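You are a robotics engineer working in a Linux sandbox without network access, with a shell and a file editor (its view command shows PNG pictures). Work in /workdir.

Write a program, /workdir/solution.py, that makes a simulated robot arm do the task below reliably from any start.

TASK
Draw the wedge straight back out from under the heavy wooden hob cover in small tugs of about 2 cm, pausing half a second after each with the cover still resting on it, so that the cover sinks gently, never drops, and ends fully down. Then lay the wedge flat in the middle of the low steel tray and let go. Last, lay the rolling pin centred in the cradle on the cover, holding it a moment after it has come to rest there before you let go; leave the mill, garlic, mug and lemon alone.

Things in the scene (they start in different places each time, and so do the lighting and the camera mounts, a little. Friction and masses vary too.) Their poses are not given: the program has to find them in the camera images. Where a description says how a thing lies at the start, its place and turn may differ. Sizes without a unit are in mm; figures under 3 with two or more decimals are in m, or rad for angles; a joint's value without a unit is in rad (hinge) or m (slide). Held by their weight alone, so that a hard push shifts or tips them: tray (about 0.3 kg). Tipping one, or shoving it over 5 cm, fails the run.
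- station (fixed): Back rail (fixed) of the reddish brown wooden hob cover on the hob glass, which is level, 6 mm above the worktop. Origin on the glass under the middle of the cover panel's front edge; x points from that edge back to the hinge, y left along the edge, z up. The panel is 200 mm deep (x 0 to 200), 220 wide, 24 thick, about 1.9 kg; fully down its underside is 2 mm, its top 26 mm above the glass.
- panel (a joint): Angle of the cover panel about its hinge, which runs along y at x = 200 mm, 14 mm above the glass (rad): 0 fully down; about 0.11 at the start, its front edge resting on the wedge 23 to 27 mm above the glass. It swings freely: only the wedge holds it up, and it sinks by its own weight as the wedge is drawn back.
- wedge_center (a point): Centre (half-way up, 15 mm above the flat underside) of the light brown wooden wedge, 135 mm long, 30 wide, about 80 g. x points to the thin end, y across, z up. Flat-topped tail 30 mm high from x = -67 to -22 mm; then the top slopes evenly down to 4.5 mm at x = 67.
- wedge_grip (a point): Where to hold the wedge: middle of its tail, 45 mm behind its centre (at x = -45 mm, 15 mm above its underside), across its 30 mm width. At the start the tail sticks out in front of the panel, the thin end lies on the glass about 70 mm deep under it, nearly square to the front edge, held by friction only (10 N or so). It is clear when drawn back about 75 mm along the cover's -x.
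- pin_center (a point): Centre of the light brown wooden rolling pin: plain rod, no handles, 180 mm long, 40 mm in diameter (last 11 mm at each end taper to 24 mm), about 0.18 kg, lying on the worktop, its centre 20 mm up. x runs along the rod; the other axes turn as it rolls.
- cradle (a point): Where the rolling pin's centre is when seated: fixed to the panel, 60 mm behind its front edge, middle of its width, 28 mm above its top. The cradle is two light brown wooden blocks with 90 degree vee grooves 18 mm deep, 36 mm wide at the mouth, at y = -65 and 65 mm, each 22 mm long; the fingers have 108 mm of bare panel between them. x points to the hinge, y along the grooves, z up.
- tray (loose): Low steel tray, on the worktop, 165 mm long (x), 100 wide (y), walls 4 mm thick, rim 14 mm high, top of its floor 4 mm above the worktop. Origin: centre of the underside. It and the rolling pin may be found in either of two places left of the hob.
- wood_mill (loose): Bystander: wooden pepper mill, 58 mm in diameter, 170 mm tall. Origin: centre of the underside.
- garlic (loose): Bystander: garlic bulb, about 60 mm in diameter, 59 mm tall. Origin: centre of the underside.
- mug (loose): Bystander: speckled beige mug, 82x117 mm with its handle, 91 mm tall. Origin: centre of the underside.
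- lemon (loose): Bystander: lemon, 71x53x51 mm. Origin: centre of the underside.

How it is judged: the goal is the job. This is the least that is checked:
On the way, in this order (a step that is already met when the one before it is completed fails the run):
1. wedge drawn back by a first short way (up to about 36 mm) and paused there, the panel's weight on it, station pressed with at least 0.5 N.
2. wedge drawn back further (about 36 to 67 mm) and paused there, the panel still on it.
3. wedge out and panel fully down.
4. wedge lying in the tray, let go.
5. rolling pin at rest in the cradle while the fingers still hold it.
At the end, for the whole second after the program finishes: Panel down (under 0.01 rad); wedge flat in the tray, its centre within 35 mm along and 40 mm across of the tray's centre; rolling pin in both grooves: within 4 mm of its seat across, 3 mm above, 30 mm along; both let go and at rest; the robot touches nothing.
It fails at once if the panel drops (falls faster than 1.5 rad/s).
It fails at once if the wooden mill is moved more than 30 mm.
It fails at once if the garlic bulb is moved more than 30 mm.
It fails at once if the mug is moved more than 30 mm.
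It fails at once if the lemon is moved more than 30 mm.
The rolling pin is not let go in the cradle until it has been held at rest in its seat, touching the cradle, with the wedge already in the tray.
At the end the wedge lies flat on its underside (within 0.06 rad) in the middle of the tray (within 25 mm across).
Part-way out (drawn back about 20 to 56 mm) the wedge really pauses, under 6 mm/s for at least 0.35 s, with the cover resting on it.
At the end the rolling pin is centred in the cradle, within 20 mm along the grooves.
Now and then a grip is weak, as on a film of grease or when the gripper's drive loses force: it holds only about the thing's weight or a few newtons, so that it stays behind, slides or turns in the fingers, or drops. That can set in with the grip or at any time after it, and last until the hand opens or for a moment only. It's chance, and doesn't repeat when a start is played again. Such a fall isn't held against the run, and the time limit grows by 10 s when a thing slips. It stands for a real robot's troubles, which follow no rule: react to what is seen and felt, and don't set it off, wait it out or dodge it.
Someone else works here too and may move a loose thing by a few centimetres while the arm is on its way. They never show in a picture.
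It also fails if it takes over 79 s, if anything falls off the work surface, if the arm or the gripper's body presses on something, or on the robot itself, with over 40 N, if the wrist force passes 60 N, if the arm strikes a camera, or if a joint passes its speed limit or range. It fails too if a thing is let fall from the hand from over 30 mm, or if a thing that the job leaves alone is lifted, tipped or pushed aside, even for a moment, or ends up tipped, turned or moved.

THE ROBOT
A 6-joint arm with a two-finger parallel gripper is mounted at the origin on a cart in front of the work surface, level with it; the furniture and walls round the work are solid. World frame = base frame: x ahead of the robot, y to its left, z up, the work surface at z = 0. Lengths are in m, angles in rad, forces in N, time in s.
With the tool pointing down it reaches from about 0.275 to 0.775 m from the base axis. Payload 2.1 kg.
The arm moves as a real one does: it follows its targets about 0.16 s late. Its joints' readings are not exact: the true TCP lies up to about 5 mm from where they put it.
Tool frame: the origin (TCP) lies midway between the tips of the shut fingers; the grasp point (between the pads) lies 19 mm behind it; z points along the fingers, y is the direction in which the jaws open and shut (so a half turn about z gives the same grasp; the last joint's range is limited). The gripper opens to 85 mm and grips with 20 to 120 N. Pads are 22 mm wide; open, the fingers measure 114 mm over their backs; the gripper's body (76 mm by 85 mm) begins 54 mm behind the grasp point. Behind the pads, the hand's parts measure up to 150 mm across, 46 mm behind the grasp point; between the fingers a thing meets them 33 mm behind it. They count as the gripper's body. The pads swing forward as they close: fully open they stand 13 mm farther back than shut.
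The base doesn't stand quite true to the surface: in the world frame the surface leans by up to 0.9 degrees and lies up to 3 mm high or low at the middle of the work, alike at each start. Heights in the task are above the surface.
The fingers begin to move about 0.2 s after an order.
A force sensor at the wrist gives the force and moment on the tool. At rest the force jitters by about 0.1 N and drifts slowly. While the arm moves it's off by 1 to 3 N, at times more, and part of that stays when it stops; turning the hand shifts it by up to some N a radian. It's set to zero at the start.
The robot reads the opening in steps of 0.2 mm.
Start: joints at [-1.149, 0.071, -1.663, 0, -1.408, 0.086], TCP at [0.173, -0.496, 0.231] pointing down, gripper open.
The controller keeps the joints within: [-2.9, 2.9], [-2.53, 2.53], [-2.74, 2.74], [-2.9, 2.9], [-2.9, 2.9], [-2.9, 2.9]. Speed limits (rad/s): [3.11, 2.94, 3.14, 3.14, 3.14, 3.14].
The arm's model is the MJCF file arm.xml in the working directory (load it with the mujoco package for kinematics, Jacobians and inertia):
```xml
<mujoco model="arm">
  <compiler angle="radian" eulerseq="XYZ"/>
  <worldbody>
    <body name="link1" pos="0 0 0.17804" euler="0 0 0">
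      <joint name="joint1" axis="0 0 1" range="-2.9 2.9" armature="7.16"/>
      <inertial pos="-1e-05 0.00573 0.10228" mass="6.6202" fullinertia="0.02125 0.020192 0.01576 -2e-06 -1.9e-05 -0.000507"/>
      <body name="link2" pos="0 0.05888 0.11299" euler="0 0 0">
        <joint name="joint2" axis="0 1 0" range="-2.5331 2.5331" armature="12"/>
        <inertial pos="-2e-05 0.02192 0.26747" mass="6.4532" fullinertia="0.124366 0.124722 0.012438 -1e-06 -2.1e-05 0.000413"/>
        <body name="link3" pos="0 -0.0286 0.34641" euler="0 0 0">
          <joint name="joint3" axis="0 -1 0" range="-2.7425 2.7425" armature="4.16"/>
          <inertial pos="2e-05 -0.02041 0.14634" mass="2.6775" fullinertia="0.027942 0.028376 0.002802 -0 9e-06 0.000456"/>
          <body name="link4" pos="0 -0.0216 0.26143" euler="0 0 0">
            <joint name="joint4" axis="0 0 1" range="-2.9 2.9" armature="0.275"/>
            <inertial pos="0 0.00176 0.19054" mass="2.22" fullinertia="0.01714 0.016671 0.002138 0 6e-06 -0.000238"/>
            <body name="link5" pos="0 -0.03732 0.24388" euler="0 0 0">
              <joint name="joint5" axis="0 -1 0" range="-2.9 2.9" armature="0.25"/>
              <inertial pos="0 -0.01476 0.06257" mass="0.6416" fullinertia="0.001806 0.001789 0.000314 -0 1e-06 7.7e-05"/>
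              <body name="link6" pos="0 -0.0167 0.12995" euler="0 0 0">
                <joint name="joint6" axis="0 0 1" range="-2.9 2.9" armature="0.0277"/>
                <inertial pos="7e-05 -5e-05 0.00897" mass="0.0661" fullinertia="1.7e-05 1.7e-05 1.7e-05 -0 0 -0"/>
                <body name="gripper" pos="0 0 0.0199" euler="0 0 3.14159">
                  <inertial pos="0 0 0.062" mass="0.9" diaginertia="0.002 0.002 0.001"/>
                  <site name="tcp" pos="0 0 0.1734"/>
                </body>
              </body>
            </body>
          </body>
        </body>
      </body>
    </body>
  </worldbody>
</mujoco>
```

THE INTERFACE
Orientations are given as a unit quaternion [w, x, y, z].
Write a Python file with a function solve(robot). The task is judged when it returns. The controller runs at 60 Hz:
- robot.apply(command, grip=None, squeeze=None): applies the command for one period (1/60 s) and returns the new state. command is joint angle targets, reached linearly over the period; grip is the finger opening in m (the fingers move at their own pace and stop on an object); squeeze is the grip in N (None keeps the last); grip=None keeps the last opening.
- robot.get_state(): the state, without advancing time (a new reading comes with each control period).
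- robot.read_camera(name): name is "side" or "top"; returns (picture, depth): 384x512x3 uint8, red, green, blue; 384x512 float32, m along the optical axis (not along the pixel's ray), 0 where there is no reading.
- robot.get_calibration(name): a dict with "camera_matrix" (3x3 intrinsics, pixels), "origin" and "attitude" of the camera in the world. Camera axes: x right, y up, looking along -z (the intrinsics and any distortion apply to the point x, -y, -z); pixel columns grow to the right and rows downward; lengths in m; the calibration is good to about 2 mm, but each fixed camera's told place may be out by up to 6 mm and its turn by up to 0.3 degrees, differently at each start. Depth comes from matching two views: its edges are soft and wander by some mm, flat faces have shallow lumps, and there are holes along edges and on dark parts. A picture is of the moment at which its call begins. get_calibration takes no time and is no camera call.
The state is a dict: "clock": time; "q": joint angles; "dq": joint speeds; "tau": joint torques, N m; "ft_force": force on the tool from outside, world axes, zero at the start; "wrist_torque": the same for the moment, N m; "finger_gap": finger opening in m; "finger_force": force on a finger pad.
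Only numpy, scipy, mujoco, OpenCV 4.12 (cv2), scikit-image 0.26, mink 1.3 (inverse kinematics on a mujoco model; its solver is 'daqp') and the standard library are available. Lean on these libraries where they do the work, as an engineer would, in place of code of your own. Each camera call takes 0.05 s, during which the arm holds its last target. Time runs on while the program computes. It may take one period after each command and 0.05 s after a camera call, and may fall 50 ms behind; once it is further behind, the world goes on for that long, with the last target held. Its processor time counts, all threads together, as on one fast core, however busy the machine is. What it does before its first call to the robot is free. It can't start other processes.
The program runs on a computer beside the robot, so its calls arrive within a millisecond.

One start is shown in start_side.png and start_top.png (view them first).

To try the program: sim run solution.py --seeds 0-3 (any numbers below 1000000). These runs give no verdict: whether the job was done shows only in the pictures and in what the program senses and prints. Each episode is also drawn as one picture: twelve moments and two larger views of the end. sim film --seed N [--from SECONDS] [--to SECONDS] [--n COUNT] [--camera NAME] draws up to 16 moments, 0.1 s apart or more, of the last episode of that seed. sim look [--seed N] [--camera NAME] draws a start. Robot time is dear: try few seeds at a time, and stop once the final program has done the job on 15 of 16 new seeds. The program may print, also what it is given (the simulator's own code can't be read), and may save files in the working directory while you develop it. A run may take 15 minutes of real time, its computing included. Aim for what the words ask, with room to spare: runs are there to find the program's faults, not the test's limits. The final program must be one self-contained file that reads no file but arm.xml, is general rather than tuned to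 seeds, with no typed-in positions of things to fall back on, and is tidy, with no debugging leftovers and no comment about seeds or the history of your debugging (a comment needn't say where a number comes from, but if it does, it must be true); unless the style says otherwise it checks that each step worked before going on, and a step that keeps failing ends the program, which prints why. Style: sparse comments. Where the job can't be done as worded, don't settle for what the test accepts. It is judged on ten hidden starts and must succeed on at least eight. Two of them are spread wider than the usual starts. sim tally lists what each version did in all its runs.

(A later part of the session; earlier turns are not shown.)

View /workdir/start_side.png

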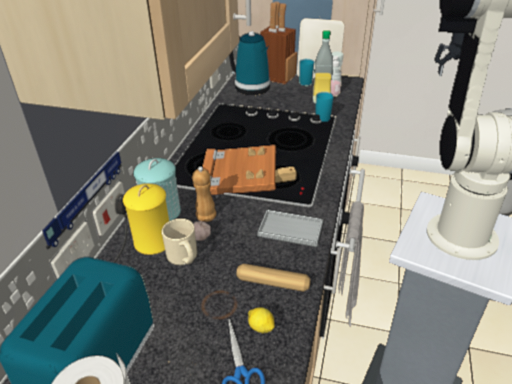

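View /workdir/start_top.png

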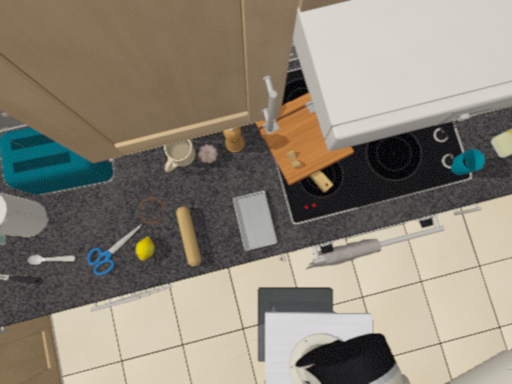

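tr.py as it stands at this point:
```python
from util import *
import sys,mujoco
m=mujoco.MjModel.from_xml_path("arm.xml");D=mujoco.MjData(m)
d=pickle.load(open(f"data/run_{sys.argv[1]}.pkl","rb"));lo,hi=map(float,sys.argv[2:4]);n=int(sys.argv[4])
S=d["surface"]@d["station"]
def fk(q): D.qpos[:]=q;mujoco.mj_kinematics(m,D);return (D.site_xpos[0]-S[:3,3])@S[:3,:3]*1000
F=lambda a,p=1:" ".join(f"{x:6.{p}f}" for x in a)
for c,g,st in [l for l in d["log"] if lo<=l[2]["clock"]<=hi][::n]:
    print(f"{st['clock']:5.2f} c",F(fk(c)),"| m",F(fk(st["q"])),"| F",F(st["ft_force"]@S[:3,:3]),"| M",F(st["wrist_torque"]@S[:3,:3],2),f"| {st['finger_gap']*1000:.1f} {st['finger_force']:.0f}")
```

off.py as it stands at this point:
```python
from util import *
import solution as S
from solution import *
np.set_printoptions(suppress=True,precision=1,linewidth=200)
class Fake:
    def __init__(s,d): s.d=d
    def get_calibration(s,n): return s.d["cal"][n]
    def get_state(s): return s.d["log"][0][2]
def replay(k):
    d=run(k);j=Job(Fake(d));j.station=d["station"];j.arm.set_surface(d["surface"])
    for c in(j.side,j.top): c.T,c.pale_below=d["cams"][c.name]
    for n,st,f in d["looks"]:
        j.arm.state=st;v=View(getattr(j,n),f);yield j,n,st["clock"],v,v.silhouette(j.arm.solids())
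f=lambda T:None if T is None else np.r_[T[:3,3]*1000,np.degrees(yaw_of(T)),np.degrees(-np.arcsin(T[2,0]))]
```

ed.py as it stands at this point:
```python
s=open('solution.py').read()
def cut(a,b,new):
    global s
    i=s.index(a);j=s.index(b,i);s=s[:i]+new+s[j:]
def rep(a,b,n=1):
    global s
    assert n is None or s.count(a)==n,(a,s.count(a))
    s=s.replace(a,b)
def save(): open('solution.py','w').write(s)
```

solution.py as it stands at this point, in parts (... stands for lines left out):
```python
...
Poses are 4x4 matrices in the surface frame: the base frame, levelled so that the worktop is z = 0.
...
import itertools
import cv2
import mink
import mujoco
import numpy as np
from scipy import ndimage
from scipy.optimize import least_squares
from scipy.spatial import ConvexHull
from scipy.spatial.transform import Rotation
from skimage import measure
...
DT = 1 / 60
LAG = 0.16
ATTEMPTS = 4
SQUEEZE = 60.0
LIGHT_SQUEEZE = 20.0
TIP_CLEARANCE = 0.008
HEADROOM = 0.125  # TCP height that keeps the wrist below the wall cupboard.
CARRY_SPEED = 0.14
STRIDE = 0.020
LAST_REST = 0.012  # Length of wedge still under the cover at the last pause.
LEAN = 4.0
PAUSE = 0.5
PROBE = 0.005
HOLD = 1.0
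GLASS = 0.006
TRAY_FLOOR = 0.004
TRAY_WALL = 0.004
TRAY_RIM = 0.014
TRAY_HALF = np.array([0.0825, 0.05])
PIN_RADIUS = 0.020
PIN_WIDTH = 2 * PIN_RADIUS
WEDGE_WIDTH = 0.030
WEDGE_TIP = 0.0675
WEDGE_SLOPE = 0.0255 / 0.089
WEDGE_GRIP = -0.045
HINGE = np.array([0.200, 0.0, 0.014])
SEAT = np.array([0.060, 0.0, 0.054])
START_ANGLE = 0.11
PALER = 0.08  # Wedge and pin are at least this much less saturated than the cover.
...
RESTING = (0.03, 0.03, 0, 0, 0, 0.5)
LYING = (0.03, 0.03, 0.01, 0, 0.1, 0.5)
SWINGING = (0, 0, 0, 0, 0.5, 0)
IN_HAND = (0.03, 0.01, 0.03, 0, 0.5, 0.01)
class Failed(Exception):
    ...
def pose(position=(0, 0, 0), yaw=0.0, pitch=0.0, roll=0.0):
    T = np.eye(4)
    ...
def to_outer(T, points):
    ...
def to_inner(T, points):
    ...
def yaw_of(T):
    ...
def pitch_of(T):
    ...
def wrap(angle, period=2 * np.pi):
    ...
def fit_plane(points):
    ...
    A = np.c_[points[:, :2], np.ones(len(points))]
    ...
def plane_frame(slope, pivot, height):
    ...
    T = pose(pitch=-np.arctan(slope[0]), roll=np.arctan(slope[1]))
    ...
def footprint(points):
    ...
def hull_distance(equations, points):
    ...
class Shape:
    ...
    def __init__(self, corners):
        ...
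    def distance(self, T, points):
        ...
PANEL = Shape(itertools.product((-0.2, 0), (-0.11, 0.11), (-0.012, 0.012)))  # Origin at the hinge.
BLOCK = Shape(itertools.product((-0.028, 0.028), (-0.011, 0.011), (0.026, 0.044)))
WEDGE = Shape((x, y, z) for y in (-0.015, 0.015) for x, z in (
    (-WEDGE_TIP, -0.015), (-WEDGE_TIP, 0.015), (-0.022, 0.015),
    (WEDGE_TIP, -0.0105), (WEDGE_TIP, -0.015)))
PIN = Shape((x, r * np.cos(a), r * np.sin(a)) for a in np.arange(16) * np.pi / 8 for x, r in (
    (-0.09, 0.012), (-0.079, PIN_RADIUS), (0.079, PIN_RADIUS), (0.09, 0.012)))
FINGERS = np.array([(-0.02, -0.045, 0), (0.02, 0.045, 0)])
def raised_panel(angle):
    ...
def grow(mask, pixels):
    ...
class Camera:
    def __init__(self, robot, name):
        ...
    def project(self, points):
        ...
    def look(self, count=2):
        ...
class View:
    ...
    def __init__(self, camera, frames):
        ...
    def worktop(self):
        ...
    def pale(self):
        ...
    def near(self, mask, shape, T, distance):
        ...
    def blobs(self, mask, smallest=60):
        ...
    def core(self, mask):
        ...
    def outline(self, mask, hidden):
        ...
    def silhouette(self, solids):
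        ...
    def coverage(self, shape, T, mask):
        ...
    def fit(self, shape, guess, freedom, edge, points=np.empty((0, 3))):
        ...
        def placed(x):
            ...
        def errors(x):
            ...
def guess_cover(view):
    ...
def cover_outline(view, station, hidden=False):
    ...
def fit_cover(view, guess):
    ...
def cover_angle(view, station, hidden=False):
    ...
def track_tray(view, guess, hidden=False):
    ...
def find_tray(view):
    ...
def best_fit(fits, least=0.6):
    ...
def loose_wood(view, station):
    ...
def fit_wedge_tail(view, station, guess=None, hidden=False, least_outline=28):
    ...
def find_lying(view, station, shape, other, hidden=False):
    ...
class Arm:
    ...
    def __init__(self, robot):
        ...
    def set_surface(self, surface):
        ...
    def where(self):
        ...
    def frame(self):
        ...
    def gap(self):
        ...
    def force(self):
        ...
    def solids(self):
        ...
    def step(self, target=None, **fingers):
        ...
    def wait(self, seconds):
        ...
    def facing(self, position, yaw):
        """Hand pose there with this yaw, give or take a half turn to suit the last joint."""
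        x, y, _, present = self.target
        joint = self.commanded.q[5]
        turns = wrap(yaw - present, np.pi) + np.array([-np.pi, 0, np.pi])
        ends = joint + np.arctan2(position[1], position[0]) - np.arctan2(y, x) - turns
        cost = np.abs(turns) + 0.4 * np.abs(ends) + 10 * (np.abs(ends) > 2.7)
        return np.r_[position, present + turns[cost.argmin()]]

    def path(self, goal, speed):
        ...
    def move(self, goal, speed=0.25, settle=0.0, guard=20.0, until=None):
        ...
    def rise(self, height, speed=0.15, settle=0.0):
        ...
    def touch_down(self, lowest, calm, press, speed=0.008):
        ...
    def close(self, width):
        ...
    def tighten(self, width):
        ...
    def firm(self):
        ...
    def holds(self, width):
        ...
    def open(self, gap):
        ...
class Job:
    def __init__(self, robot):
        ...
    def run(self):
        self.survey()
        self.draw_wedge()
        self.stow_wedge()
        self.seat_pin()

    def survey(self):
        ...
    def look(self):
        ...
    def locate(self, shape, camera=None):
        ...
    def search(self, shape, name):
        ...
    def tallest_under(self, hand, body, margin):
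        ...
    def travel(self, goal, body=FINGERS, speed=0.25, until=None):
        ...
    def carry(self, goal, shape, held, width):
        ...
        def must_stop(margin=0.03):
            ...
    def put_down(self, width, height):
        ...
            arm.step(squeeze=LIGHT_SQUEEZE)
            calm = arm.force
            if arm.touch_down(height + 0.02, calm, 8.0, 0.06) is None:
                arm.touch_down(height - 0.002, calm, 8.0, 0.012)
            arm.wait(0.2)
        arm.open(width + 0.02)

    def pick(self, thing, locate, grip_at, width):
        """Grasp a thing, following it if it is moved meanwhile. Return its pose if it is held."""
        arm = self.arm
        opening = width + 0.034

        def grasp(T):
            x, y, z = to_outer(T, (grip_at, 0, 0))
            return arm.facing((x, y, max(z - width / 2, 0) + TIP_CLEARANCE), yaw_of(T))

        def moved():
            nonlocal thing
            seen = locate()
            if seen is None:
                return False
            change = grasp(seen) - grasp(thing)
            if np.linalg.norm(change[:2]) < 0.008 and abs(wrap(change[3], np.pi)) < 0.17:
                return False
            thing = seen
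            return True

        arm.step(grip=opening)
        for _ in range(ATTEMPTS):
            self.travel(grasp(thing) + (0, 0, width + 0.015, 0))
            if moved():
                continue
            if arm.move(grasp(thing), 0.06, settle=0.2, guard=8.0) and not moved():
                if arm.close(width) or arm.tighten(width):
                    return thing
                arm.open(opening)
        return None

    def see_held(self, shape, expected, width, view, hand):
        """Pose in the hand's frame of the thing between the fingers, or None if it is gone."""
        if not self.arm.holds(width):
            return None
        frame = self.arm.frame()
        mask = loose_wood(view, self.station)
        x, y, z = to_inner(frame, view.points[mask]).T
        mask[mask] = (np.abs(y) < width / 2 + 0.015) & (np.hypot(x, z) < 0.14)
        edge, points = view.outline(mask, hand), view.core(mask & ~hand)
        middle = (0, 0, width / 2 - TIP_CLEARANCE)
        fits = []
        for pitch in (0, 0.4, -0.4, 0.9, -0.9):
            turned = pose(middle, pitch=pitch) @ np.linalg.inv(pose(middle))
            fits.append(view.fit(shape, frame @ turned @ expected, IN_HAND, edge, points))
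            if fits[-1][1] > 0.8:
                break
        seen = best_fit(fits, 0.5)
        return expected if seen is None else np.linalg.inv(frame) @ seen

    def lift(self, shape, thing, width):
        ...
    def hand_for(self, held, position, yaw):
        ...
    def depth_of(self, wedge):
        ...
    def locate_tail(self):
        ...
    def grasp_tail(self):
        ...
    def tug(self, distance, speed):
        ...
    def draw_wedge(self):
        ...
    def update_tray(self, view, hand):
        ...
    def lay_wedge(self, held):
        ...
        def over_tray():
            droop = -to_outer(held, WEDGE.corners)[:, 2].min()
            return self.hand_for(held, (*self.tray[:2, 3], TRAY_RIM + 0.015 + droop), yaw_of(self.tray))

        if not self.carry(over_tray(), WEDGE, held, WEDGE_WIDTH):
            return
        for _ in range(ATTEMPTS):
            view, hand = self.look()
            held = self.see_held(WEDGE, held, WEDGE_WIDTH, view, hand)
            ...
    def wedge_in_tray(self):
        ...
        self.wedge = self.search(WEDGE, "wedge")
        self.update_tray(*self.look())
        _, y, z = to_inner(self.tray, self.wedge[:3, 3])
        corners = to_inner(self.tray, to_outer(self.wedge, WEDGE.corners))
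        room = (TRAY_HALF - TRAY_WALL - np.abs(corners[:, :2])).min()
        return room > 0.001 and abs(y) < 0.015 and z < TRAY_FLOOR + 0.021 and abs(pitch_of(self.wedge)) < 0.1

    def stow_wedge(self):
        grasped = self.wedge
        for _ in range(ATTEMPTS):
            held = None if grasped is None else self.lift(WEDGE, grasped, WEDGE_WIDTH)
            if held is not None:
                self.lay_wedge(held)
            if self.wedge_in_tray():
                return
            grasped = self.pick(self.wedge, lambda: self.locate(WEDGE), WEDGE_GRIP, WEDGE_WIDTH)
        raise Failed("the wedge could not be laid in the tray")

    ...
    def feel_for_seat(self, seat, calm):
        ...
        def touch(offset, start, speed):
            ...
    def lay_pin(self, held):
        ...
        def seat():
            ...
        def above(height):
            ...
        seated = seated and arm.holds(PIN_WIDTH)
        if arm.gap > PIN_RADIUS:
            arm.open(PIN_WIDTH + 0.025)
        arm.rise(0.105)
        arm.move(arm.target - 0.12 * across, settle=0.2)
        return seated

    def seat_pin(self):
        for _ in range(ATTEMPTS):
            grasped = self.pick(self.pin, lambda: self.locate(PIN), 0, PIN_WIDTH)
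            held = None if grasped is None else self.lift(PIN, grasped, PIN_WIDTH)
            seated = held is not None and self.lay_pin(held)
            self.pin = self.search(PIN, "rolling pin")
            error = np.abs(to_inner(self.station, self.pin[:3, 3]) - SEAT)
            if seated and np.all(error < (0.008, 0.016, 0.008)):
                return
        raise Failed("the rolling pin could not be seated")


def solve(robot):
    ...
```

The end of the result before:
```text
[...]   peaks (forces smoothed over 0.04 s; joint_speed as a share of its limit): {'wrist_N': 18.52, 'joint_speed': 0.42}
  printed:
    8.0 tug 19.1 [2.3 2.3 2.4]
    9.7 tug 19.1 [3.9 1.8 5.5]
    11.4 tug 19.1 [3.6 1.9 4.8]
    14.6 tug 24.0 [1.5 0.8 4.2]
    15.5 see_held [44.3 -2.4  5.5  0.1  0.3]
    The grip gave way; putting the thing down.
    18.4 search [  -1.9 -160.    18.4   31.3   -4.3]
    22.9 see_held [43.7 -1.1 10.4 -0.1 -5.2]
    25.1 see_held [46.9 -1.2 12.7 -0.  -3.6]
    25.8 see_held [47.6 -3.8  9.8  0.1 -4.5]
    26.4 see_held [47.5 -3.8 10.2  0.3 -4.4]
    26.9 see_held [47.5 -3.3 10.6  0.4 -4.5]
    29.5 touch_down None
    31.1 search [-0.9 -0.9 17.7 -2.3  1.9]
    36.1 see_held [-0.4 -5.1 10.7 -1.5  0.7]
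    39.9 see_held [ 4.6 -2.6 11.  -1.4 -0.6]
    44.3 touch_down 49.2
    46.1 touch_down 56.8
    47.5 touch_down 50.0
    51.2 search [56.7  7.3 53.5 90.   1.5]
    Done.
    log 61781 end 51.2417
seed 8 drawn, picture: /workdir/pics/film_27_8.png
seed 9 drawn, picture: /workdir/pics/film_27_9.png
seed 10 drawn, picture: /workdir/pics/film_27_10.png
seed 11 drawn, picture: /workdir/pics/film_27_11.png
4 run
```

```bash
cd /workdir; sim film --seed 9 --from 32.3 --to 37 --n 12 --camera side; python tr.py 83620 17 19 15; python tr.py 61781 27.5 30 8
```

View /workdir/pics/film_27_9.png

```text
picture: /workdir/pics/part_0_9.png
17.01 c  -99.2   15.6   68.5 | m -107.3   -6.4   68.6 | F    0.2   -0.3   -1.2 | M  -0.03   0.01   0.00 | 29.0 59
17.26 c  -82.6   62.1   68.5 | m  -92.7   33.9   68.7 | F   -0.5    0.1   -0.8 | M  -0.03  -0.00   0.01 | 29.0 59
17.51 c  -63.7  115.2   68.5 | m  -74.8   83.4   68.9 | F    1.0    0.2   -0.9 | M  -0.02  -0.01   0.01 | 29.0 59
17.76 c  -44.2  169.8   68.5 | m  -55.8  137.8   68.8 | F   -0.9   -0.5   -0.1 | M  -0.01  -0.01   0.01 | 29.9 12
18.01 c  -26.1  220.5   68.5 | m  -36.4  191.1   69.0 | F    0.3   -0.6   -0.4 | M   0.00  -0.03   0.01 | 29.9 12
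18.26 c  -11.2  262.2   68.5 | m  -19.7  238.5   68.9 | F   -0.4   -0.5   -0.9 | M   0.00  -0.02   0.02 | 29.9 12
18.51 c   -0.7  291.8   68.5 | m   -6.7  275.5   68.8 | F   -0.0   -1.2   -1.1 | M   0.02  -0.03   0.03 | 29.9 12
18.76 c    5.1  308.2   68.5 | m    1.8  299.7   68.7 | F    0.1    0.2   -1.5 | M   0.02  -0.04   0.02 | 29.9 12
27.51 c  -98.9  293.0   32.6 | m  -99.1  292.9   32.5 | F    0.2   -0.1   -0.6 | M   0.00   0.00  -0.00 | 29.1 58
27.64 c  -98.9  293.0   30.5 | m  -98.9  292.9   32.5 | F   -0.1   -0.3   -0.5 | M   0.00   0.01   0.01 | 29.1 58
27.77 c  -98.9  293.0   25.3 | m  -98.1  293.2   31.0 | F    0.0    0.2   -0.2 | M   0.01  -0.00   0.00 | 29.1 58
27.91 c  -98.9  293.0   19.4 | m  -98.2  293.2   26.0 | F    0.2    0.0   -0.3 | M  -0.00   0.01   0.01 | 29.1 58
28.04 c  -98.9  293.0   16.0 | m  -98.9  293.0   20.0 | F   -0.1    0.2   -0.7 | M   0.00   0.00   0.00 | 29.1 58
28.18 c  -98.9  293.0   15.4 | m  -99.1  292.9   16.4 | F    0.1    0.0   -0.6 | M   0.00   0.00   0.00 | 29.1 58
28.31 c  -98.9  293.0   13.8 | m  -98.8  293.0   15.5 | F    0.0    0.1   -0.2 | M   0.00  -0.00   0.00 | 29.1 58
28.44 c  -98.9  293.0   12.2 | m  -98.7  293.1   14.2 | F    0.1    0.2   -0.7 | M   0.00   0.00   0.01 | 29.5 32
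28.57 c  -98.9  293.0   10.6 | m  -98.8  293.0   12.4 | F   -0.0    0.3   -0.5 | M   0.01   0.00  -0.00 | 29.5 26
28.71 c  -98.9  293.0    9.0 | m  -98.9  293.0   10.8 | F    0.2    0.0   -0.6 | M   0.00  -0.00   0.01 | 29.5 26
28.84 c  -98.9  293.0    7.4 | m  -98.9  293.0    9.2 | F    0.1   -0.1   -0.3 | M   0.00  -0.00  -0.00 | 29.5 26
28.98 c  -98.9  293.0    5.8 | m  -98.9  293.0    7.6 | F    0.2   -0.1   -0.5 | M   0.00   0.00  -0.00 | 29.5 26
29.11 c  -98.9  293.0    4.2 | m  -98.8  293.0    6.0 | F    0.3    0.1   -0.4 | M   0.01  -0.01   0.00 | 29.5 25
29.24 c  -98.9  293.0    2.6 | m  -98.7  293.0    4.6 | F   -0.2   -0.6    2.9 | M  -0.08   0.04  -0.01 | 29.5 26
29.38 c  -98.9  293.0    1.0 | m  -98.7  293.0    2.9 | F    0.2   -0.4    2.8 | M  -0.03  -0.03  -0.00 | 29.5 26
29.51 c  -98.9  293.0   -0.2 | m  -98.8  293.0    1.2 | F    0.1   -0.1    3.0 | M   0.01  -0.03  -0.01 | 29.7 26
29.64 c  -98.9  293.0   -0.2 | m  -98.9  293.1    0.0 | F    0.4    0.5    2.7 | M   0.12  -0.08  -0.00 | 29.7 26
29.77 c  -98.9  293.0   -0.2 | m  -98.9  293.1   -0.1 | F    0.1    0.3    2.8 | M   0.11  -0.03  -0.02 | 29.7 26
29.91 c  -98.9  293.0   -0.2 | m  -98.9  293.1   -0.2 | F   -0.0   -0.0    0.1 | M  -0.00   0.00  -0.01 | 30.4 0
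```

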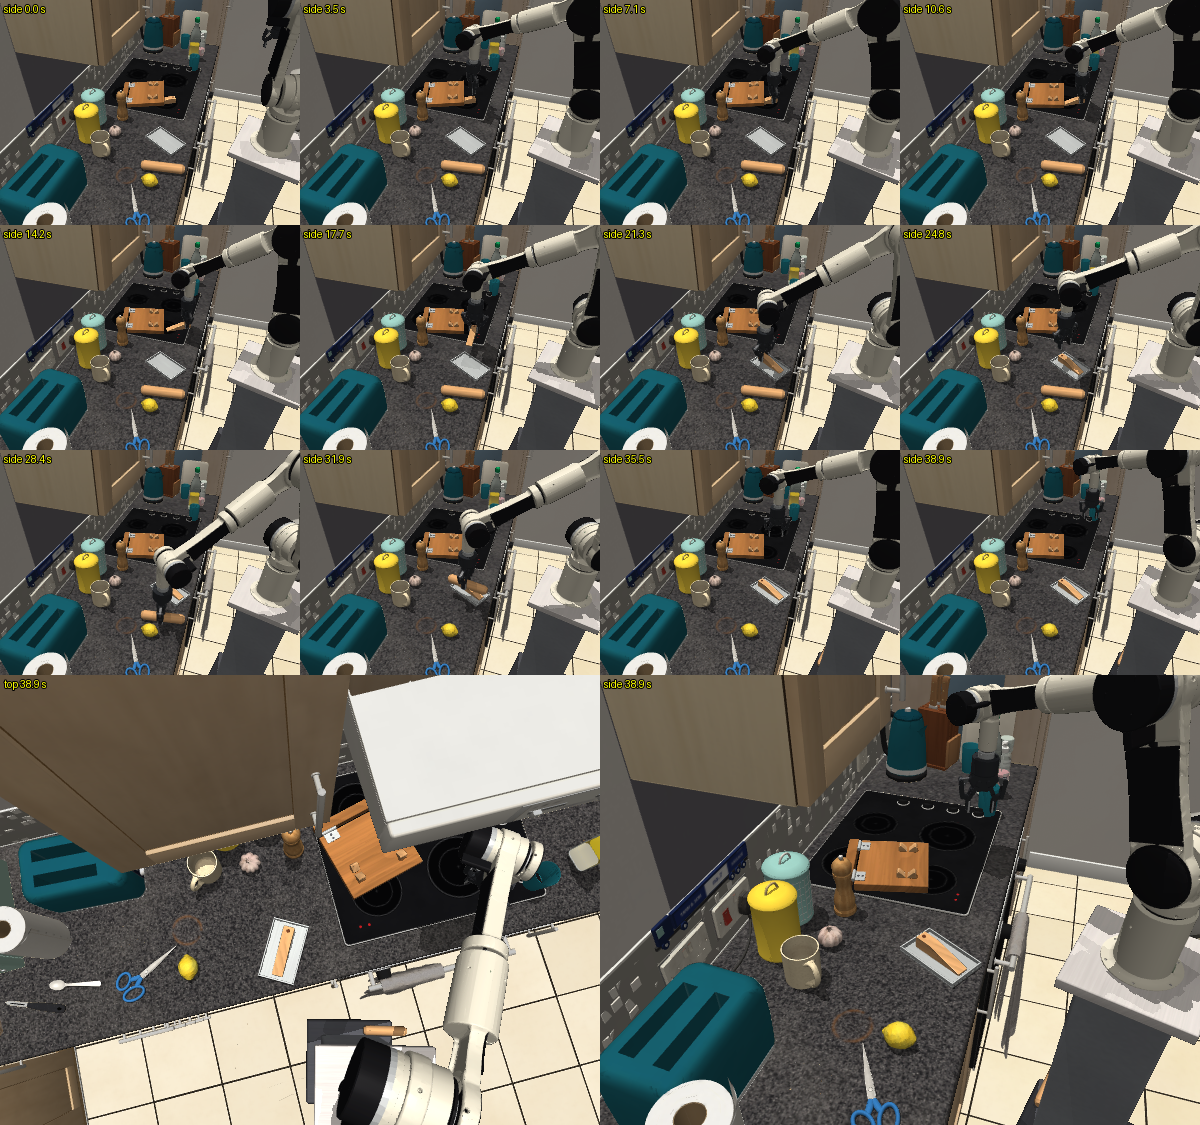

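```bash
cd /workdir; cat > t4.py <<'E'
from off import *
import glob
class F3(Fake):
    def __init__(s,d): s.d=d;s.f={n:[x for m,st,fs in d["looks"] if m==n and st["clock"]==0 for x in fs] for n in("side","top")};s.i=0
    def read_camera(s,n): s.i+=1;return s.f[n][s.i%len(s.f[n])]
for p in sorted(glob.glob("data/run_*")):
    k=p[9:-4];j=Job(F3(run(k)));j.survey();o=[]
    c=j.clutter[(j.clutter[:,2]>.02)]
    c=c[PIN.distance(j.pin,c)>.012]
    for T in (j.pin,j.tray):
        q=np.abs(to_inner(T,c));d=np.hypot(np.maximum(q[:,0]-(.02 if T is j.pin else .065),0),np.maximum(q[:,1]-(.052 if T is j.pin else .04),0));i=d.argmin();o+=[d[i]*1000,c[i,2]*1000]
    print(k,np.array(o),f(j.station)[[0,1,3]])
E
python t4.py
```

```text
32546 [ 13.2  33.8 137.3  33.9] [601.8 -35.4  29.8]
34873 [165.4  33.5  71.2  41.2] [ 562.9 -154.8   25.1]
44433 [99.1 38.1 75.9 31.6] [564.   -6.8  29.6]
53906 [77.9 39.3 90.4 33. ] [558.7 -37.5  21.8]
5621 [46.3 32.  94.  30.3] [552.4 -45.1  27.4]
56948 [113.7  34.3  43.2  40.1] [594.1 -12.9  24. ]
61781 [123.6  33.7 105.   37.7] [556.9 -25.5  21. ]
8180 [185.8  32.8  51.2  32.6] [570.1 -63.8  21.6]
83620 [ 32.8  39.8 117.1  30.6] [590.8 -56.2  22.6]
86797 [119.5  30.9  56.1  33.7] [572.8  -1.6  31.5]
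99500 [134.8  32.4  44.2  46.2] [585.4  -2.9  23.5]
```

```bash
cd /workdir; python - <<'E'
from ed import *
rep("0.4 * np.abs(ends)","0.8 * np.abs(ends)")
rep('''        opening = width + 0.034

''','''
''')
rep('''        arm.step(grip=opening)
        for _ in range(ATTEMPTS):
''','''        for _ in range(ATTEMPTS):
            opening = self.opening_for(grasp(thing), width)
            arm.step(grip=opening)
''')
rep('''    def pick(self''','''    def opening_for(self, hand, width):
        """Opening that puts a finger midway between the thing and a close neighbour."""
        x, y, _ = np.abs(to_inner(pose(hand[:3], hand[3]), self.clutter[self.clutter[:, 2] > 0.02])).T
        room = np.min(y[(x < 0.022) & (y > width / 2 + 0.012)], initial=1.0) - width / 2
        return width + np.clip(room - 0.02, 0.02, 0.034)

    def pick(self''')
rep("edge, points = view.outline(mask, hand), view.core(mask & ~hand)","cover = view.silhouette([to_outer(self.station, raised_panel(0).corners)])\n        edge, points = view.outline(mask, hand | cover), view.core(mask & ~hand)")
rep('''        self.stow_wedge()
        self.seat_pin()
''','''        self.stow_wedge(grasped=self.wedge)
        self.seat_pin()
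        self.stow_wedge(grasped=None)  # Only a look, unless the wedge has been disturbed.
''')
rep('''    def stow_wedge(self):
        grasped = self.wedge
''','''    def stow_wedge(self, grasped):
''')
rep('''    def seat_pin(self):
''','''    def seat_pin(self):
        self.clutter = self.clutter[PIN.distance(self.pin, self.clutter) > 0.012]
''')
save()
E
(cat solution.py; echo "FAULTS={44433:(37.5,.046,0,.6),32546:(17.0,.0301,0,0),5621:(28.3,.042,1,0)}"; cat wrap.py) > dev.py; sim run dev.py --seeds 8-9;  sim run dev.py --seeds 3; sed -n '/^class Job/,$p' solution.py
```

```text
seed 8: ran (64.95 s, 0.2 s of it while the program computed)
  peaks (forces smoothed over 0.04 s; joint_speed as a share of its limit): {'wrist_N': 38.89, 'joint_speed': 0.35}; upsets: ['tray was moved 16 mm at 18.0 s']
  printed:
    8.0 tug 19.6 [2.4 2.3 1.7]
    9.7 tug 19.6 [3.8 2.4 5.5]
    11.5 tug 19.6 [3.6 2.4 4.8]
    14.6 tug 24.0 [2.4 1.  4.8]
    15.5 see_held [47.2 -1.5  6.6  0.1  0.4]
    19.5 see_held [55.4 -4.4  8.1 -0.1  1. ]
    20.4 see_held [56.8 -5.9  6.3 -0.1  0.5]
    23.3 touch_down 12.5
    25.0 search [  -0.6    0.6   17.5 -178.9    0.8]
    30.0 see_held [  2.2  -8.4  11.3 179.4  -0.2]
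    32.7 see_held [ 10.1  -6.9  12.7 179.4   1.3]
    36.7 touch_down 52.1
    37.8 touch_down 61.6
    38.9 touch_down 66.1
    39.7 touch_down 69.6
    40.4 touch_down 69.1
    41.3 touch_down 74.6
    45.0 search [60.3  1.8 53.3 89.6  1. ]
    49.5 see_held [  -0.5   -4.9   15.  -180.     2.9]
    51.1 see_held [  -0.8   -4.1   13.7 -180.    -1.3]
    55.3 touch_down 49.3
    57.6 touch_down 50.6
    59.1 touch_down 45.8
    62.8 search [59.5  0.1 53.2 90.1  0.8]
    63.3 search [   1.2   -1.    18.4 -179.8    0.8]
    Done.
    log 44433 end 63.325
seed 9: ran (47.88 s, 0.17 s of it while the program computed)
  peaks (forces smoothed over 0.04 s; joint_speed as a share of its limit): {'wrist_N': 15.74, 'joint_speed': 0.42}; upsets: ['tray was moved 22 mm at 17.6 s']
  printed:
    8.1 tug 19.4 [0.1 2.  0.5]
    9.9 tug 19.4 [1.7 1.9 6.1]
    11.6 tug 19.4 [1.6 1.8 5.5]
    14.8 tug 24.0 [0.8 1.  4.9]
    15.7 see_held [45.8 -1.8  6.   0.1 -0.5]
    19.1 see_held [48.   1.6  7.2 -0.   1.7]
    19.9 see_held [47.9  1.7  7.1 -0.2  0.9]
    23.0 touch_down 11.0
    24.7 search [ -0.6   1.1  17.1 179.    0.8]
    29.7 see_held [-1.8 -2.8 10.7 -0.1  0.3]
    34.4 see_held [-3.5  3.9 11.  -0.  -1.5]
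    38.6 touch_down 52.3
    40.5 touch_down 56.8
    42.0 touch_down 50.4
    45.8 search [59.3  2.  53.1 89.2 -0.5]
    46.3 search [ -0.5  -0.4  17.6 178.1   1.1]
    Done.
    log 32546 end 46.275
seed 8 drawn, picture: /workdir/pics/film_29_8.png
seed 9 drawn, picture: /workdir/pics/film_29_9.png
2 run
seed 3: ran (56.61 s, 0.17 s of it while the program computed)
  peaks (forces smoothed over 0.04 s; joint_speed as a share of its limit): {'wrist_N': 16.74, 'joint_speed': 0.34}; upsets: ['tray was moved 25 mm at 17.1 s']
  printed:
    7.8 tug 19.1 [1.1 0.7 0.7]
    9.5 tug 19.1 [2.3 1.7 5.4]
    11.3 tug 19.1 [2.2 1.6 4.3]
    14.4 tug 24.0 [1.  0.4 4.3]
    15.3 see_held [46.2 -1.6  6.1 -0.1  0.1]
    19.0 see_held [52.  -3.6  6.3 -0.1  0.7]
    19.9 see_held [53.  -4.7  4.7 -0.1  0.3]
    22.8 touch_down 13.7
    24.5 search [   0.4   -0.1   18.2 -179.7    0.4]
    29.4 see_held [  4.9  -7.2  -9.2 179.   -0.4]
    The grip slipped on lifting.
    29.5 touch_down None
    31.4 touch_down None
    33.1 search [ 58.3 490.1  13.4 147.9  -0.6]
    37.4 see_held [  0.5  -6.3  10.4 179.4  -0.7]
    42.0 see_held [  1.9  -1.7  10.3 179.5  -2.5]
    46.5 touch_down 52.0
    49.4 touch_down 51.6
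    50.8 touch_down 47.9
    54.5 search [58.3  0.1 53.5 89.7 -1.2]
    55.0 search [  -0.5   -0.3   17.5 -179.2    0.9]
    Done.
    log 5621 end 55.0083
seed 3 drawn, picture: /workdir/pics/film_30_3.png
1 run
class Job:
    def __init__(self, robot):
        self.arm = Arm(robot)
        self.side, self.top = Camera(robot, "side"), Camera(robot, "top")

    def run(self):
        self.survey()
        self.draw_wedge()
        self.stow_wedge(grasped=self.wedge)
        self.seat_pin()
        self.stow_wedge(grasped=None)  # Only a look, unless the wedge has been disturbed.

    def survey(self):
        """Level both cameras on the worktop, find everything and split the cameras' disagreement."""
        cameras = self.side, self.top
        worktops = [camera.look().worktop() for camera in cameras]
        pivot = np.median(np.vstack(worktops)[:, :2], axis=0)
        planes = np.array([fit_plane(points[::3]) for points in worktops])
        heights = planes @ (*pivot, 1)
        for camera, plane, height in zip(cameras, planes, heights):
            camera.T = np.linalg.inv(plane_frame(plane, pivot, height)) @ camera.T
        # The base gives the worktop's height more exactly than the cameras do.
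        self.arm.set_surface(plane_frame(planes.mean(axis=0), pivot, 0.3 * heights.mean()))

        views = [camera.look(3) for camera in cameras]
        stations = [fit_cover(views[0], guess_cover(views[0]))]
        stations.append(fit_cover(views[1], stations[0]))
        self.station = pose((stations[0][:3, 3] + stations[1][:3, 3]) / 2, np.mean([yaw_of(s) for s in stations]))
        for camera, station in zip(cameras, stations):
            camera.T[:3, 3] += self.station[:3, 3] - station[:3, 3]

        view = self.top.look(3)
        self.wedge = fit_wedge_tail(view, self.station)
        self.tray = find_tray(view)
        self.pin = None if self.wedge is None else find_lying(view, self.station, PIN, self.wedge)
        for name in ("wedge", "tray", "pin"):
            if getattr(self, name) is None:
                raise Failed(f"the {name} was not found")
        raised = view.low & (view.height > 0.018) & ~grow(view.in_reach & ~view.low, 6)
        raised &= ~view.near(raised, WEDGE, self.wedge, 0.012)
        tray = [(*(TRAY_HALF * share), TRAY_RIM) for share in itertools.product(np.linspace(-1, 1, 7), repeat=2)]
        self.clutter = np.vstack([view.core(raised)[::2], to_outer(self.tray, tray)])

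    def look(self):
        """A side view, and the part of it that the hand may hide."""
        view = self.side.look()
        return view, view.silhouette(self.arm.solids())

    def locate(self, shape, camera=None):
        view = (camera or self.side).look()
        other = self.wedge if shape is PIN else self.pin
        return find_lying(view, self.station, shape, other, view.silhouette(self.arm.solids()))

    def search(self, shape, name):
        """Find a thing that is not in the hand, moving the arm out of the cameras' way if need be."""
        arm = self.arm
        arm.rise(0.1, settle=0.2)
        found = self.locate(shape)
        if found is None:
            aside = to_outer(self.station, (-0.15, -0.15, 0.11))
            self.travel(arm.facing(aside, arm.target[3]))
            found = self.locate(shape, self.top)
        if found is None:
            found = self.locate(shape)
        if found is None:
            raise Failed(f"the {name} is lost")
        return found

    # ---- moving and holding things

    def tallest_under(self, hand, body, margin):
        """Height of what stands under a body, given by its corners in the frame of this hand pose."""
        p = to_inner(pose((*hand[:2], 0), hand[3]), self.clutter)
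        under = (p > body.min(axis=0) - margin) & (p < body.max(axis=0) + margin)
        return np.max(p[under[:, 0] & under[:, 1], 2], initial=0.0)

    def travel(self, goal, body=FINGERS, speed=0.25, until=None):
        """Cross to above a hand pose, with the body just clear of what stands on the way."""
        arm = self.arm
        tallest = max(self.tallest_under(hand, body, 0.02) for hand in np.linspace(arm.target, goal, 20))
        height = max(goal[2], min(max(tallest, TRAY_RIM) + 0.02 - body[:, 2].min(), HEADROOM))
        if arm.target[2] < height - 0.005:
            arm.rise(height)
        if not arm.move([*goal[:2], height, goal[3]], speed, settle=0.25, until=until):
            raise Failed("the arm met something on its way")

    def carry(self, goal, shape, held, width):
        """Carry the held thing. If the grip weakens, put it down on a free spot and return False."""
        arm = self.arm
        body = np.vstack([FINGERS, to_outer(held, shape.corners)])

        def must_stop(margin=0.03):
            return not arm.firm() and (not arm.holds(width) or not self.tallest_under(arm.target, body, margin))

        self.travel(goal, body, CARRY_SPEED, must_stop)
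        if not must_stop(0.0):
            return True
        print("The grip gave way; putting the thing down.")
        self.put_down(width, TIP_CLEARANCE)
        return False

    def put_down(self, width, height):
        arm = self.arm
        if arm.holds(width):
            arm.step(squeeze=LIGHT_SQUEEZE)
            calm = arm.force
            if arm.touch_down(height + 0.02, calm, 8.0, 0.06) is None:
                arm.touch_down(height - 0.002, calm, 8.0, 0.012)
            arm.wait(0.2)
        arm.open(width + 0.02)

    def opening_for(self, hand, width):
        """Opening that puts a finger midway between the thing and a close neighbour."""
        x, y, _ = np.abs(to_inner(pose(hand[:3], hand[3]), self.clutter[self.clutter[:, 2] > 0.02])).T
        room = np.min(y[(x < 0.022) & (y > width / 2 + 0.012)], initial=1.0) - width / 2
        return width + np.clip(room - 0.02, 0.02, 0.034)

    def pick(self, thing, locate, grip_at, width):
        """Grasp a thing, following it if it is moved meanwhile. Return its pose if it is held."""
        arm = self.arm

        def grasp(T):
            x, y, z = to_outer(T, (grip_at, 0, 0))
            return arm.facing((x, y, max(z - width / 2, 0) + TIP_CLEARANCE), yaw_of(T))

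        def moved():
            nonlocal thing
            seen = locate()
            if seen is None:
                return False
            change = grasp(seen) - grasp(thing)
            if np.linalg.norm(change[:2]) < 0.008 and abs(wrap(change[3], np.pi)) < 0.17:
                return False
            thing = seen
            return True

        for _ in range(ATTEMPTS):
            opening = self.opening_for(grasp(thing), width)
            arm.step(grip=opening)
            self.travel(grasp(thing) + (0, 0, width + 0.015, 0))
            if moved():
                continue
            if arm.move(grasp(thing), 0.06, settle=0.2, guard=8.0) and not moved():
                if arm.close(width) or arm.tighten(width):
                    return thing
                arm.open(opening)
        return None

    def see_held(self, shape, expected, width, view, hand):
        """Pose in the hand's frame of the thing between the fingers, or None if it is gone."""
        if not self.arm.holds(width):
            return None
        frame = self.arm.frame()
        mask = loose_wood(view, self.station)
        x, y, z = to_inner(frame, view.points[mask]).T
        mask[mask] = (np.abs(y) < width / 2 + 0.015) & (np.hypot(x, z) < 0.14)
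        cover = view.silhouette([to_outer(self.station, raised_panel(0).corners)])
        edge, points = view.outline(mask, hand | cover), view.core(mask & ~hand)
        middle = (0, 0, width / 2 - TIP_CLEARANCE)
        fits = []
        for pitch in (0, 0.4, -0.4, 0.9, -0.9):
            turned = pose(middle, pitch=pitch) @ np.linalg.inv(pose(middle))
            fits.append(view.fit(shape, frame @ turned @ expected, IN_HAND, edge, points))
            if fits[-1][1] > 0.8:
                break
        seen = best_fit(fits, 0.5)
        return expected if seen is None else np.linalg.inv(frame) @ seen

    def lift(self, shape, thing, width):
        """Lift the grasped thing a little. Return its pose in the hand if it came along level."""
        arm = self.arm
        arm.tighten(width)
        start = arm.target.copy()
        relative = np.linalg.inv(arm.frame()) @ thing
        expected = pose(relative[:3, 3], np.pi * (relative[0, 0] < 0), pitch_of(relative))
        arm.rise(start[2] + 0.02, 0.04, settle=0.3)
        held = self.see_held(shape, expected, width, *self.look())
        if held is not None and arm.firm():
            if abs(pitch_of(held) - pitch_of(expected)) < 0.1 and held[2, 3] > expected[2, 3] - 0.011:
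                return held
        print("The grip slipped on lifting.")
        self.put_down(width, start[2])
        return None

    def hand_for(self, held, position, yaw):
        """Hand pose that brings the held thing's centre over a position, once it lies level."""
        goal = self.arm.facing(position, yaw)
        along = held[:3, 3] @ held[:3, 0] * np.sign(held[0, 0])
        goal[:3] -= to_outer(pose(yaw=goal[3]), (along, held[1, 3], 0))
        return goal

    # ---- the wedge, from under the cover

    def depth_of(self, wedge):
        return to_inner(self.station, to_outer(wedge, WEDGE.corners))[:, 0].max()

    def locate_tail(self):
        view, hand = self.look()
        return fit_wedge_tail(view, self.station, self.wedge, hand)

    def grasp_tail(self):
        self.wedge = self.pick(self.wedge, self.locate_tail, WEDGE_GRIP, WEDGE_WIDTH)
        if self.wedge is None:
            raise Failed("the wedge could not be grasped")

    def tug(self, distance, speed):
        """Pull back, leaning on the wedge a little so that it stays flat on the glass, then pause."""
        arm = self.arm
        goal = arm.target - distance * np.r_[self.station[:3, 0], 0]
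        height = goal[2]
        for target in arm.path(goal, speed):
            height += np.clip(0.0002 * (arm.force[2] - arm.unloaded[2] - LEAN), -0.001, 0.001) * DT
            arm.step([*target[:2], height, target[3]])
        arm.wait(LAG + PAUSE)
        self.wedge = pose(-distance * self.station[:3, 0]) @ self.wedge

    def draw_wedge(self):
        arm = self.arm
        first_depth = self.depth_of(self.wedge)
        first_angle = cover_angle(self.side.look(), self.station)
        if first_angle is None:
            raise Failed("the cover's edges cannot be seen")
        self.grasp_tail()
        slips = 0
        while True:
            depth = self.depth_of(self.wedge)
            tugs = round((depth - LAST_REST) / STRIDE)
            if tugs > 0:
                self.tug(min((depth - LAST_REST) / tugs, 1.15 * STRIDE), 0.02)
            else:
                self.tug(max(depth, 0) + 0.012, 0.01)

            view, hand = self.look()
            depth = self.depth_of(self.wedge)
            angle = cover_angle(view, self.station, hand)
            seen = fit_wedge_tail(view, self.station, self.wedge, hand, least_outline=18)
            depths = [] if seen is None else [self.depth_of(seen)]
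            if depth > 0 and angle is not None:
                depths.append(first_depth - (first_angle - angle) * HINGE[0] / WEDGE_SLOPE)
            if depth > 0 and depths and np.mean(depths) < depth + 0.007 and arm.tighten(WEDGE_WIDTH):
                continue
            if depth <= 0 and depths and depths[0] < -0.002:
                break

            slips += 1
            if slips == ATTEMPTS:
                raise Failed("the wedge does not come out")
            print("The wedge stayed behind; gripping it anew.")
            arm.open(WEDGE_WIDTH + 0.02)
            arm.rise(0.08, settle=0.2)
            self.wedge = pose((max(depths, default=depth) - depth) * self.station[:3, 0]) @ self.wedge
            self.wedge = self.locate_tail()
            if self.wedge is None:
                raise Failed("the wedge is lost")
            self.grasp_tail()

        if angle is not None and first_angle - angle < 0.75 * START_ANGLE:
            raise Failed("the cover did not come down")
        self.clutter[raised_panel(START_ANGLE).distance(self.station, self.clutter) < 0.025, 2] -= 0.018

    # ---- the wedge, into the tray

    def update_tray(self, view, hand):
        seen = track_tray(view, self.tray, hand)
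        if seen is None:
            seen = find_tray(view)
        if seen is None:
            raise Failed("the tray is lost")
        self.tray = seen

    def lay_wedge(self, held):
        arm = self.arm

        def over_tray():
            droop = -to_outer(held, WEDGE.corners)[:, 2].min()
            return self.hand_for(held, (*self.tray[:2, 3], TRAY_RIM + 0.015 + droop), yaw_of(self.tray))

        if not self.carry(over_tray(), WEDGE, held, WEDGE_WIDTH):
            return
        for _ in range(ATTEMPTS):
            view, hand = self.look()
            held = self.see_held(WEDGE, held, WEDGE_WIDTH, view, hand)
            if held is None:
                print("The wedge was dropped.")
                return
            self.update_tray(view, hand)
            error = over_tray() - arm.target
            arm.move(arm.target + error, 0.08, settle=0.2)
            if np.linalg.norm(error[:2]) < 0.004 and abs(error[2]) < 0.02:
                break

        calm = arm.wait(0.1)
        arm.move(arm.target - (0, 0, 0.017, 0), 0.025, guard=5.0)
        if abs(pitch_of(held)) > 0.06:
            arm.step(squeeze=LIGHT_SQUEEZE)  # Lets the wedge swivel flat as it lands.
            arm.touch_down(TRAY_FLOOR + 0.002, calm, 9.0, 0.012)
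        else:
            arm.touch_down(TRAY_FLOOR, calm, 2.5, 0.006)
        arm.wait(0.2)
        arm.open(WEDGE_WIDTH + 0.016)

    def wedge_in_tray(self):
        """Look for the wedge and tell whether it lies flat in the middle of the tray."""
        self.wedge = self.search(WEDGE, "wedge")
        self.update_tray(*self.look())
        _, y, z = to_inner(self.tray, self.wedge[:3, 3])
        corners = to_inner(self.tray, to_outer(self.wedge, WEDGE.corners))
        room = (TRAY_HALF - TRAY_WALL - np.abs(corners[:, :2])).min()
        return room > 0.001 and abs(y) < 0.015 and z < TRAY_FLOOR + 0.021 and abs(pitch_of(self.wedge)) < 0.1

    def stow_wedge(self, grasped):
        for _ in range(ATTEMPTS):
            held = None if grasped is None else self.lift(WEDGE, grasped, WEDGE_WIDTH)
            if held is not None:
                self.lay_wedge(held)
            if self.wedge_in_tray():
                return
            grasped = self.pick(self.wedge, lambda: self.locate(WEDGE), WEDGE_GRIP, WEDGE_WIDTH)
        raise Failed("the wedge could not be laid in the tray")

    # ---- the rolling pin

    def feel_for_seat(self, seat, calm):
        """Touch both flanks of the vee, set the pin down between them and tell whether it is seated."""
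        arm = self.arm
        across = np.r_[self.station[:3, 0], 0]
        lowest, above = seat[2] - 0.008, arm.target[2]

        def touch(offset, start, speed):
            arm.rise(max(start, min(arm.target[2] + 0.003, above)))
            arm.move(np.r_[seat[:2], start, seat[3]] + offset * across, 0.03, guard=6.0)
            height = arm.touch_down(lowest, calm, 2.0, speed)
            return height if arm.holds(PIN_WIDTH) else None

        for _ in range(3):
            front = touch(-PROBE, above, 0.008)
            back = None if front is None else touch(PROBE, max(above, front + 0.004), 0.008)
            if back is None:
                return False
            above = max(front, back) + 0.003
            seat = seat + np.clip((front - back) / 2, -PROBE, PROBE) * across
            if abs(front - back) > 1.6 * PROBE:  # Both touches were on one flank.
                seat = seat + np.sign(front - back) * PROBE / 2 * across
                continue
            bottom = (front + back) / 2 - PROBE
            height = touch(0, bottom + 0.005, 0.005)
            if height is None or height < bottom + 0.002:
                return height is not None
        return False

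    def lay_pin(self, held):
        """Carry the pin to the cradle. Return whether it was held at rest in its seat."""
        arm = self.arm
        across = np.r_[self.station[:3, 0], 0]

        def seat():
            return self.hand_for(held, to_outer(self.station, SEAT) - (0, 0, held[2, 3]),
                                 yaw_of(self.station) + np.pi / 2)

        def above(height):
            return seat() + (0, 0, height + 0.08 * abs(held[2, 0]), 0)

        if not self.carry(above(0.03) - 0.13 * across, PIN, held, PIN_WIDTH):
            return False
        held = self.see_held(PIN, held, PIN_WIDTH, *self.look())
        if held is None:
            print("The rolling pin was dropped.")
            return False
        arm.move(above(0.03), CARRY_SPEED, settle=0.2)
        calm = arm.wait(0.15)
        arm.move(above(0.015), 0.03, guard=5.0)
        if abs(pitch_of(held)) > 0.08:
            arm.step(squeeze=LIGHT_SQUEEZE)  # Lets the pin swivel level on the blocks.
            arm.touch_down(seat()[2] - 0.003, calm, 10.0, 0.012)
            arm.step(squeeze=SQUEEZE)
            arm.rise(arm.target[2] + 0.008)
        seated = arm.holds(PIN_WIDTH) and self.feel_for_seat(seat(), calm)
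        arm.wait(HOLD)
        seated = seated and arm.holds(PIN_WIDTH)
        if arm.gap > PIN_RADIUS:
            arm.open(PIN_WIDTH + 0.025)
        arm.rise(0.105)
        arm.move(arm.target - 0.12 * across, settle=0.2)
        return seated

    def seat_pin(self):
        self.clutter = self.clutter[PIN.distance(self.pin, self.clutter) > 0.012]
        for _ in range(ATTEMPTS):
            grasped = self.pick(self.pin, lambda: self.locate(PIN), 0, PIN_WIDTH)
            held = None if grasped is None else self.lift(PIN, grasped, PIN_WIDTH)
            seated = held is not None and self.lay_pin(held)
            self.pin = self.search(PIN, "rolling pin")
            error = np.abs(to_inner(self.station, self.pin[:3, 3]) - SEAT)
            if seated and np.all(error < (0.008, 0.016, 0.008)):
                return
        raise Failed("the rolling pin could not be seated")


def solve(robot):
    try:
        Job(robot).run()
        print("Done.")
    except Failed as reason:
        print(f"Stopped: {reason}.")
```

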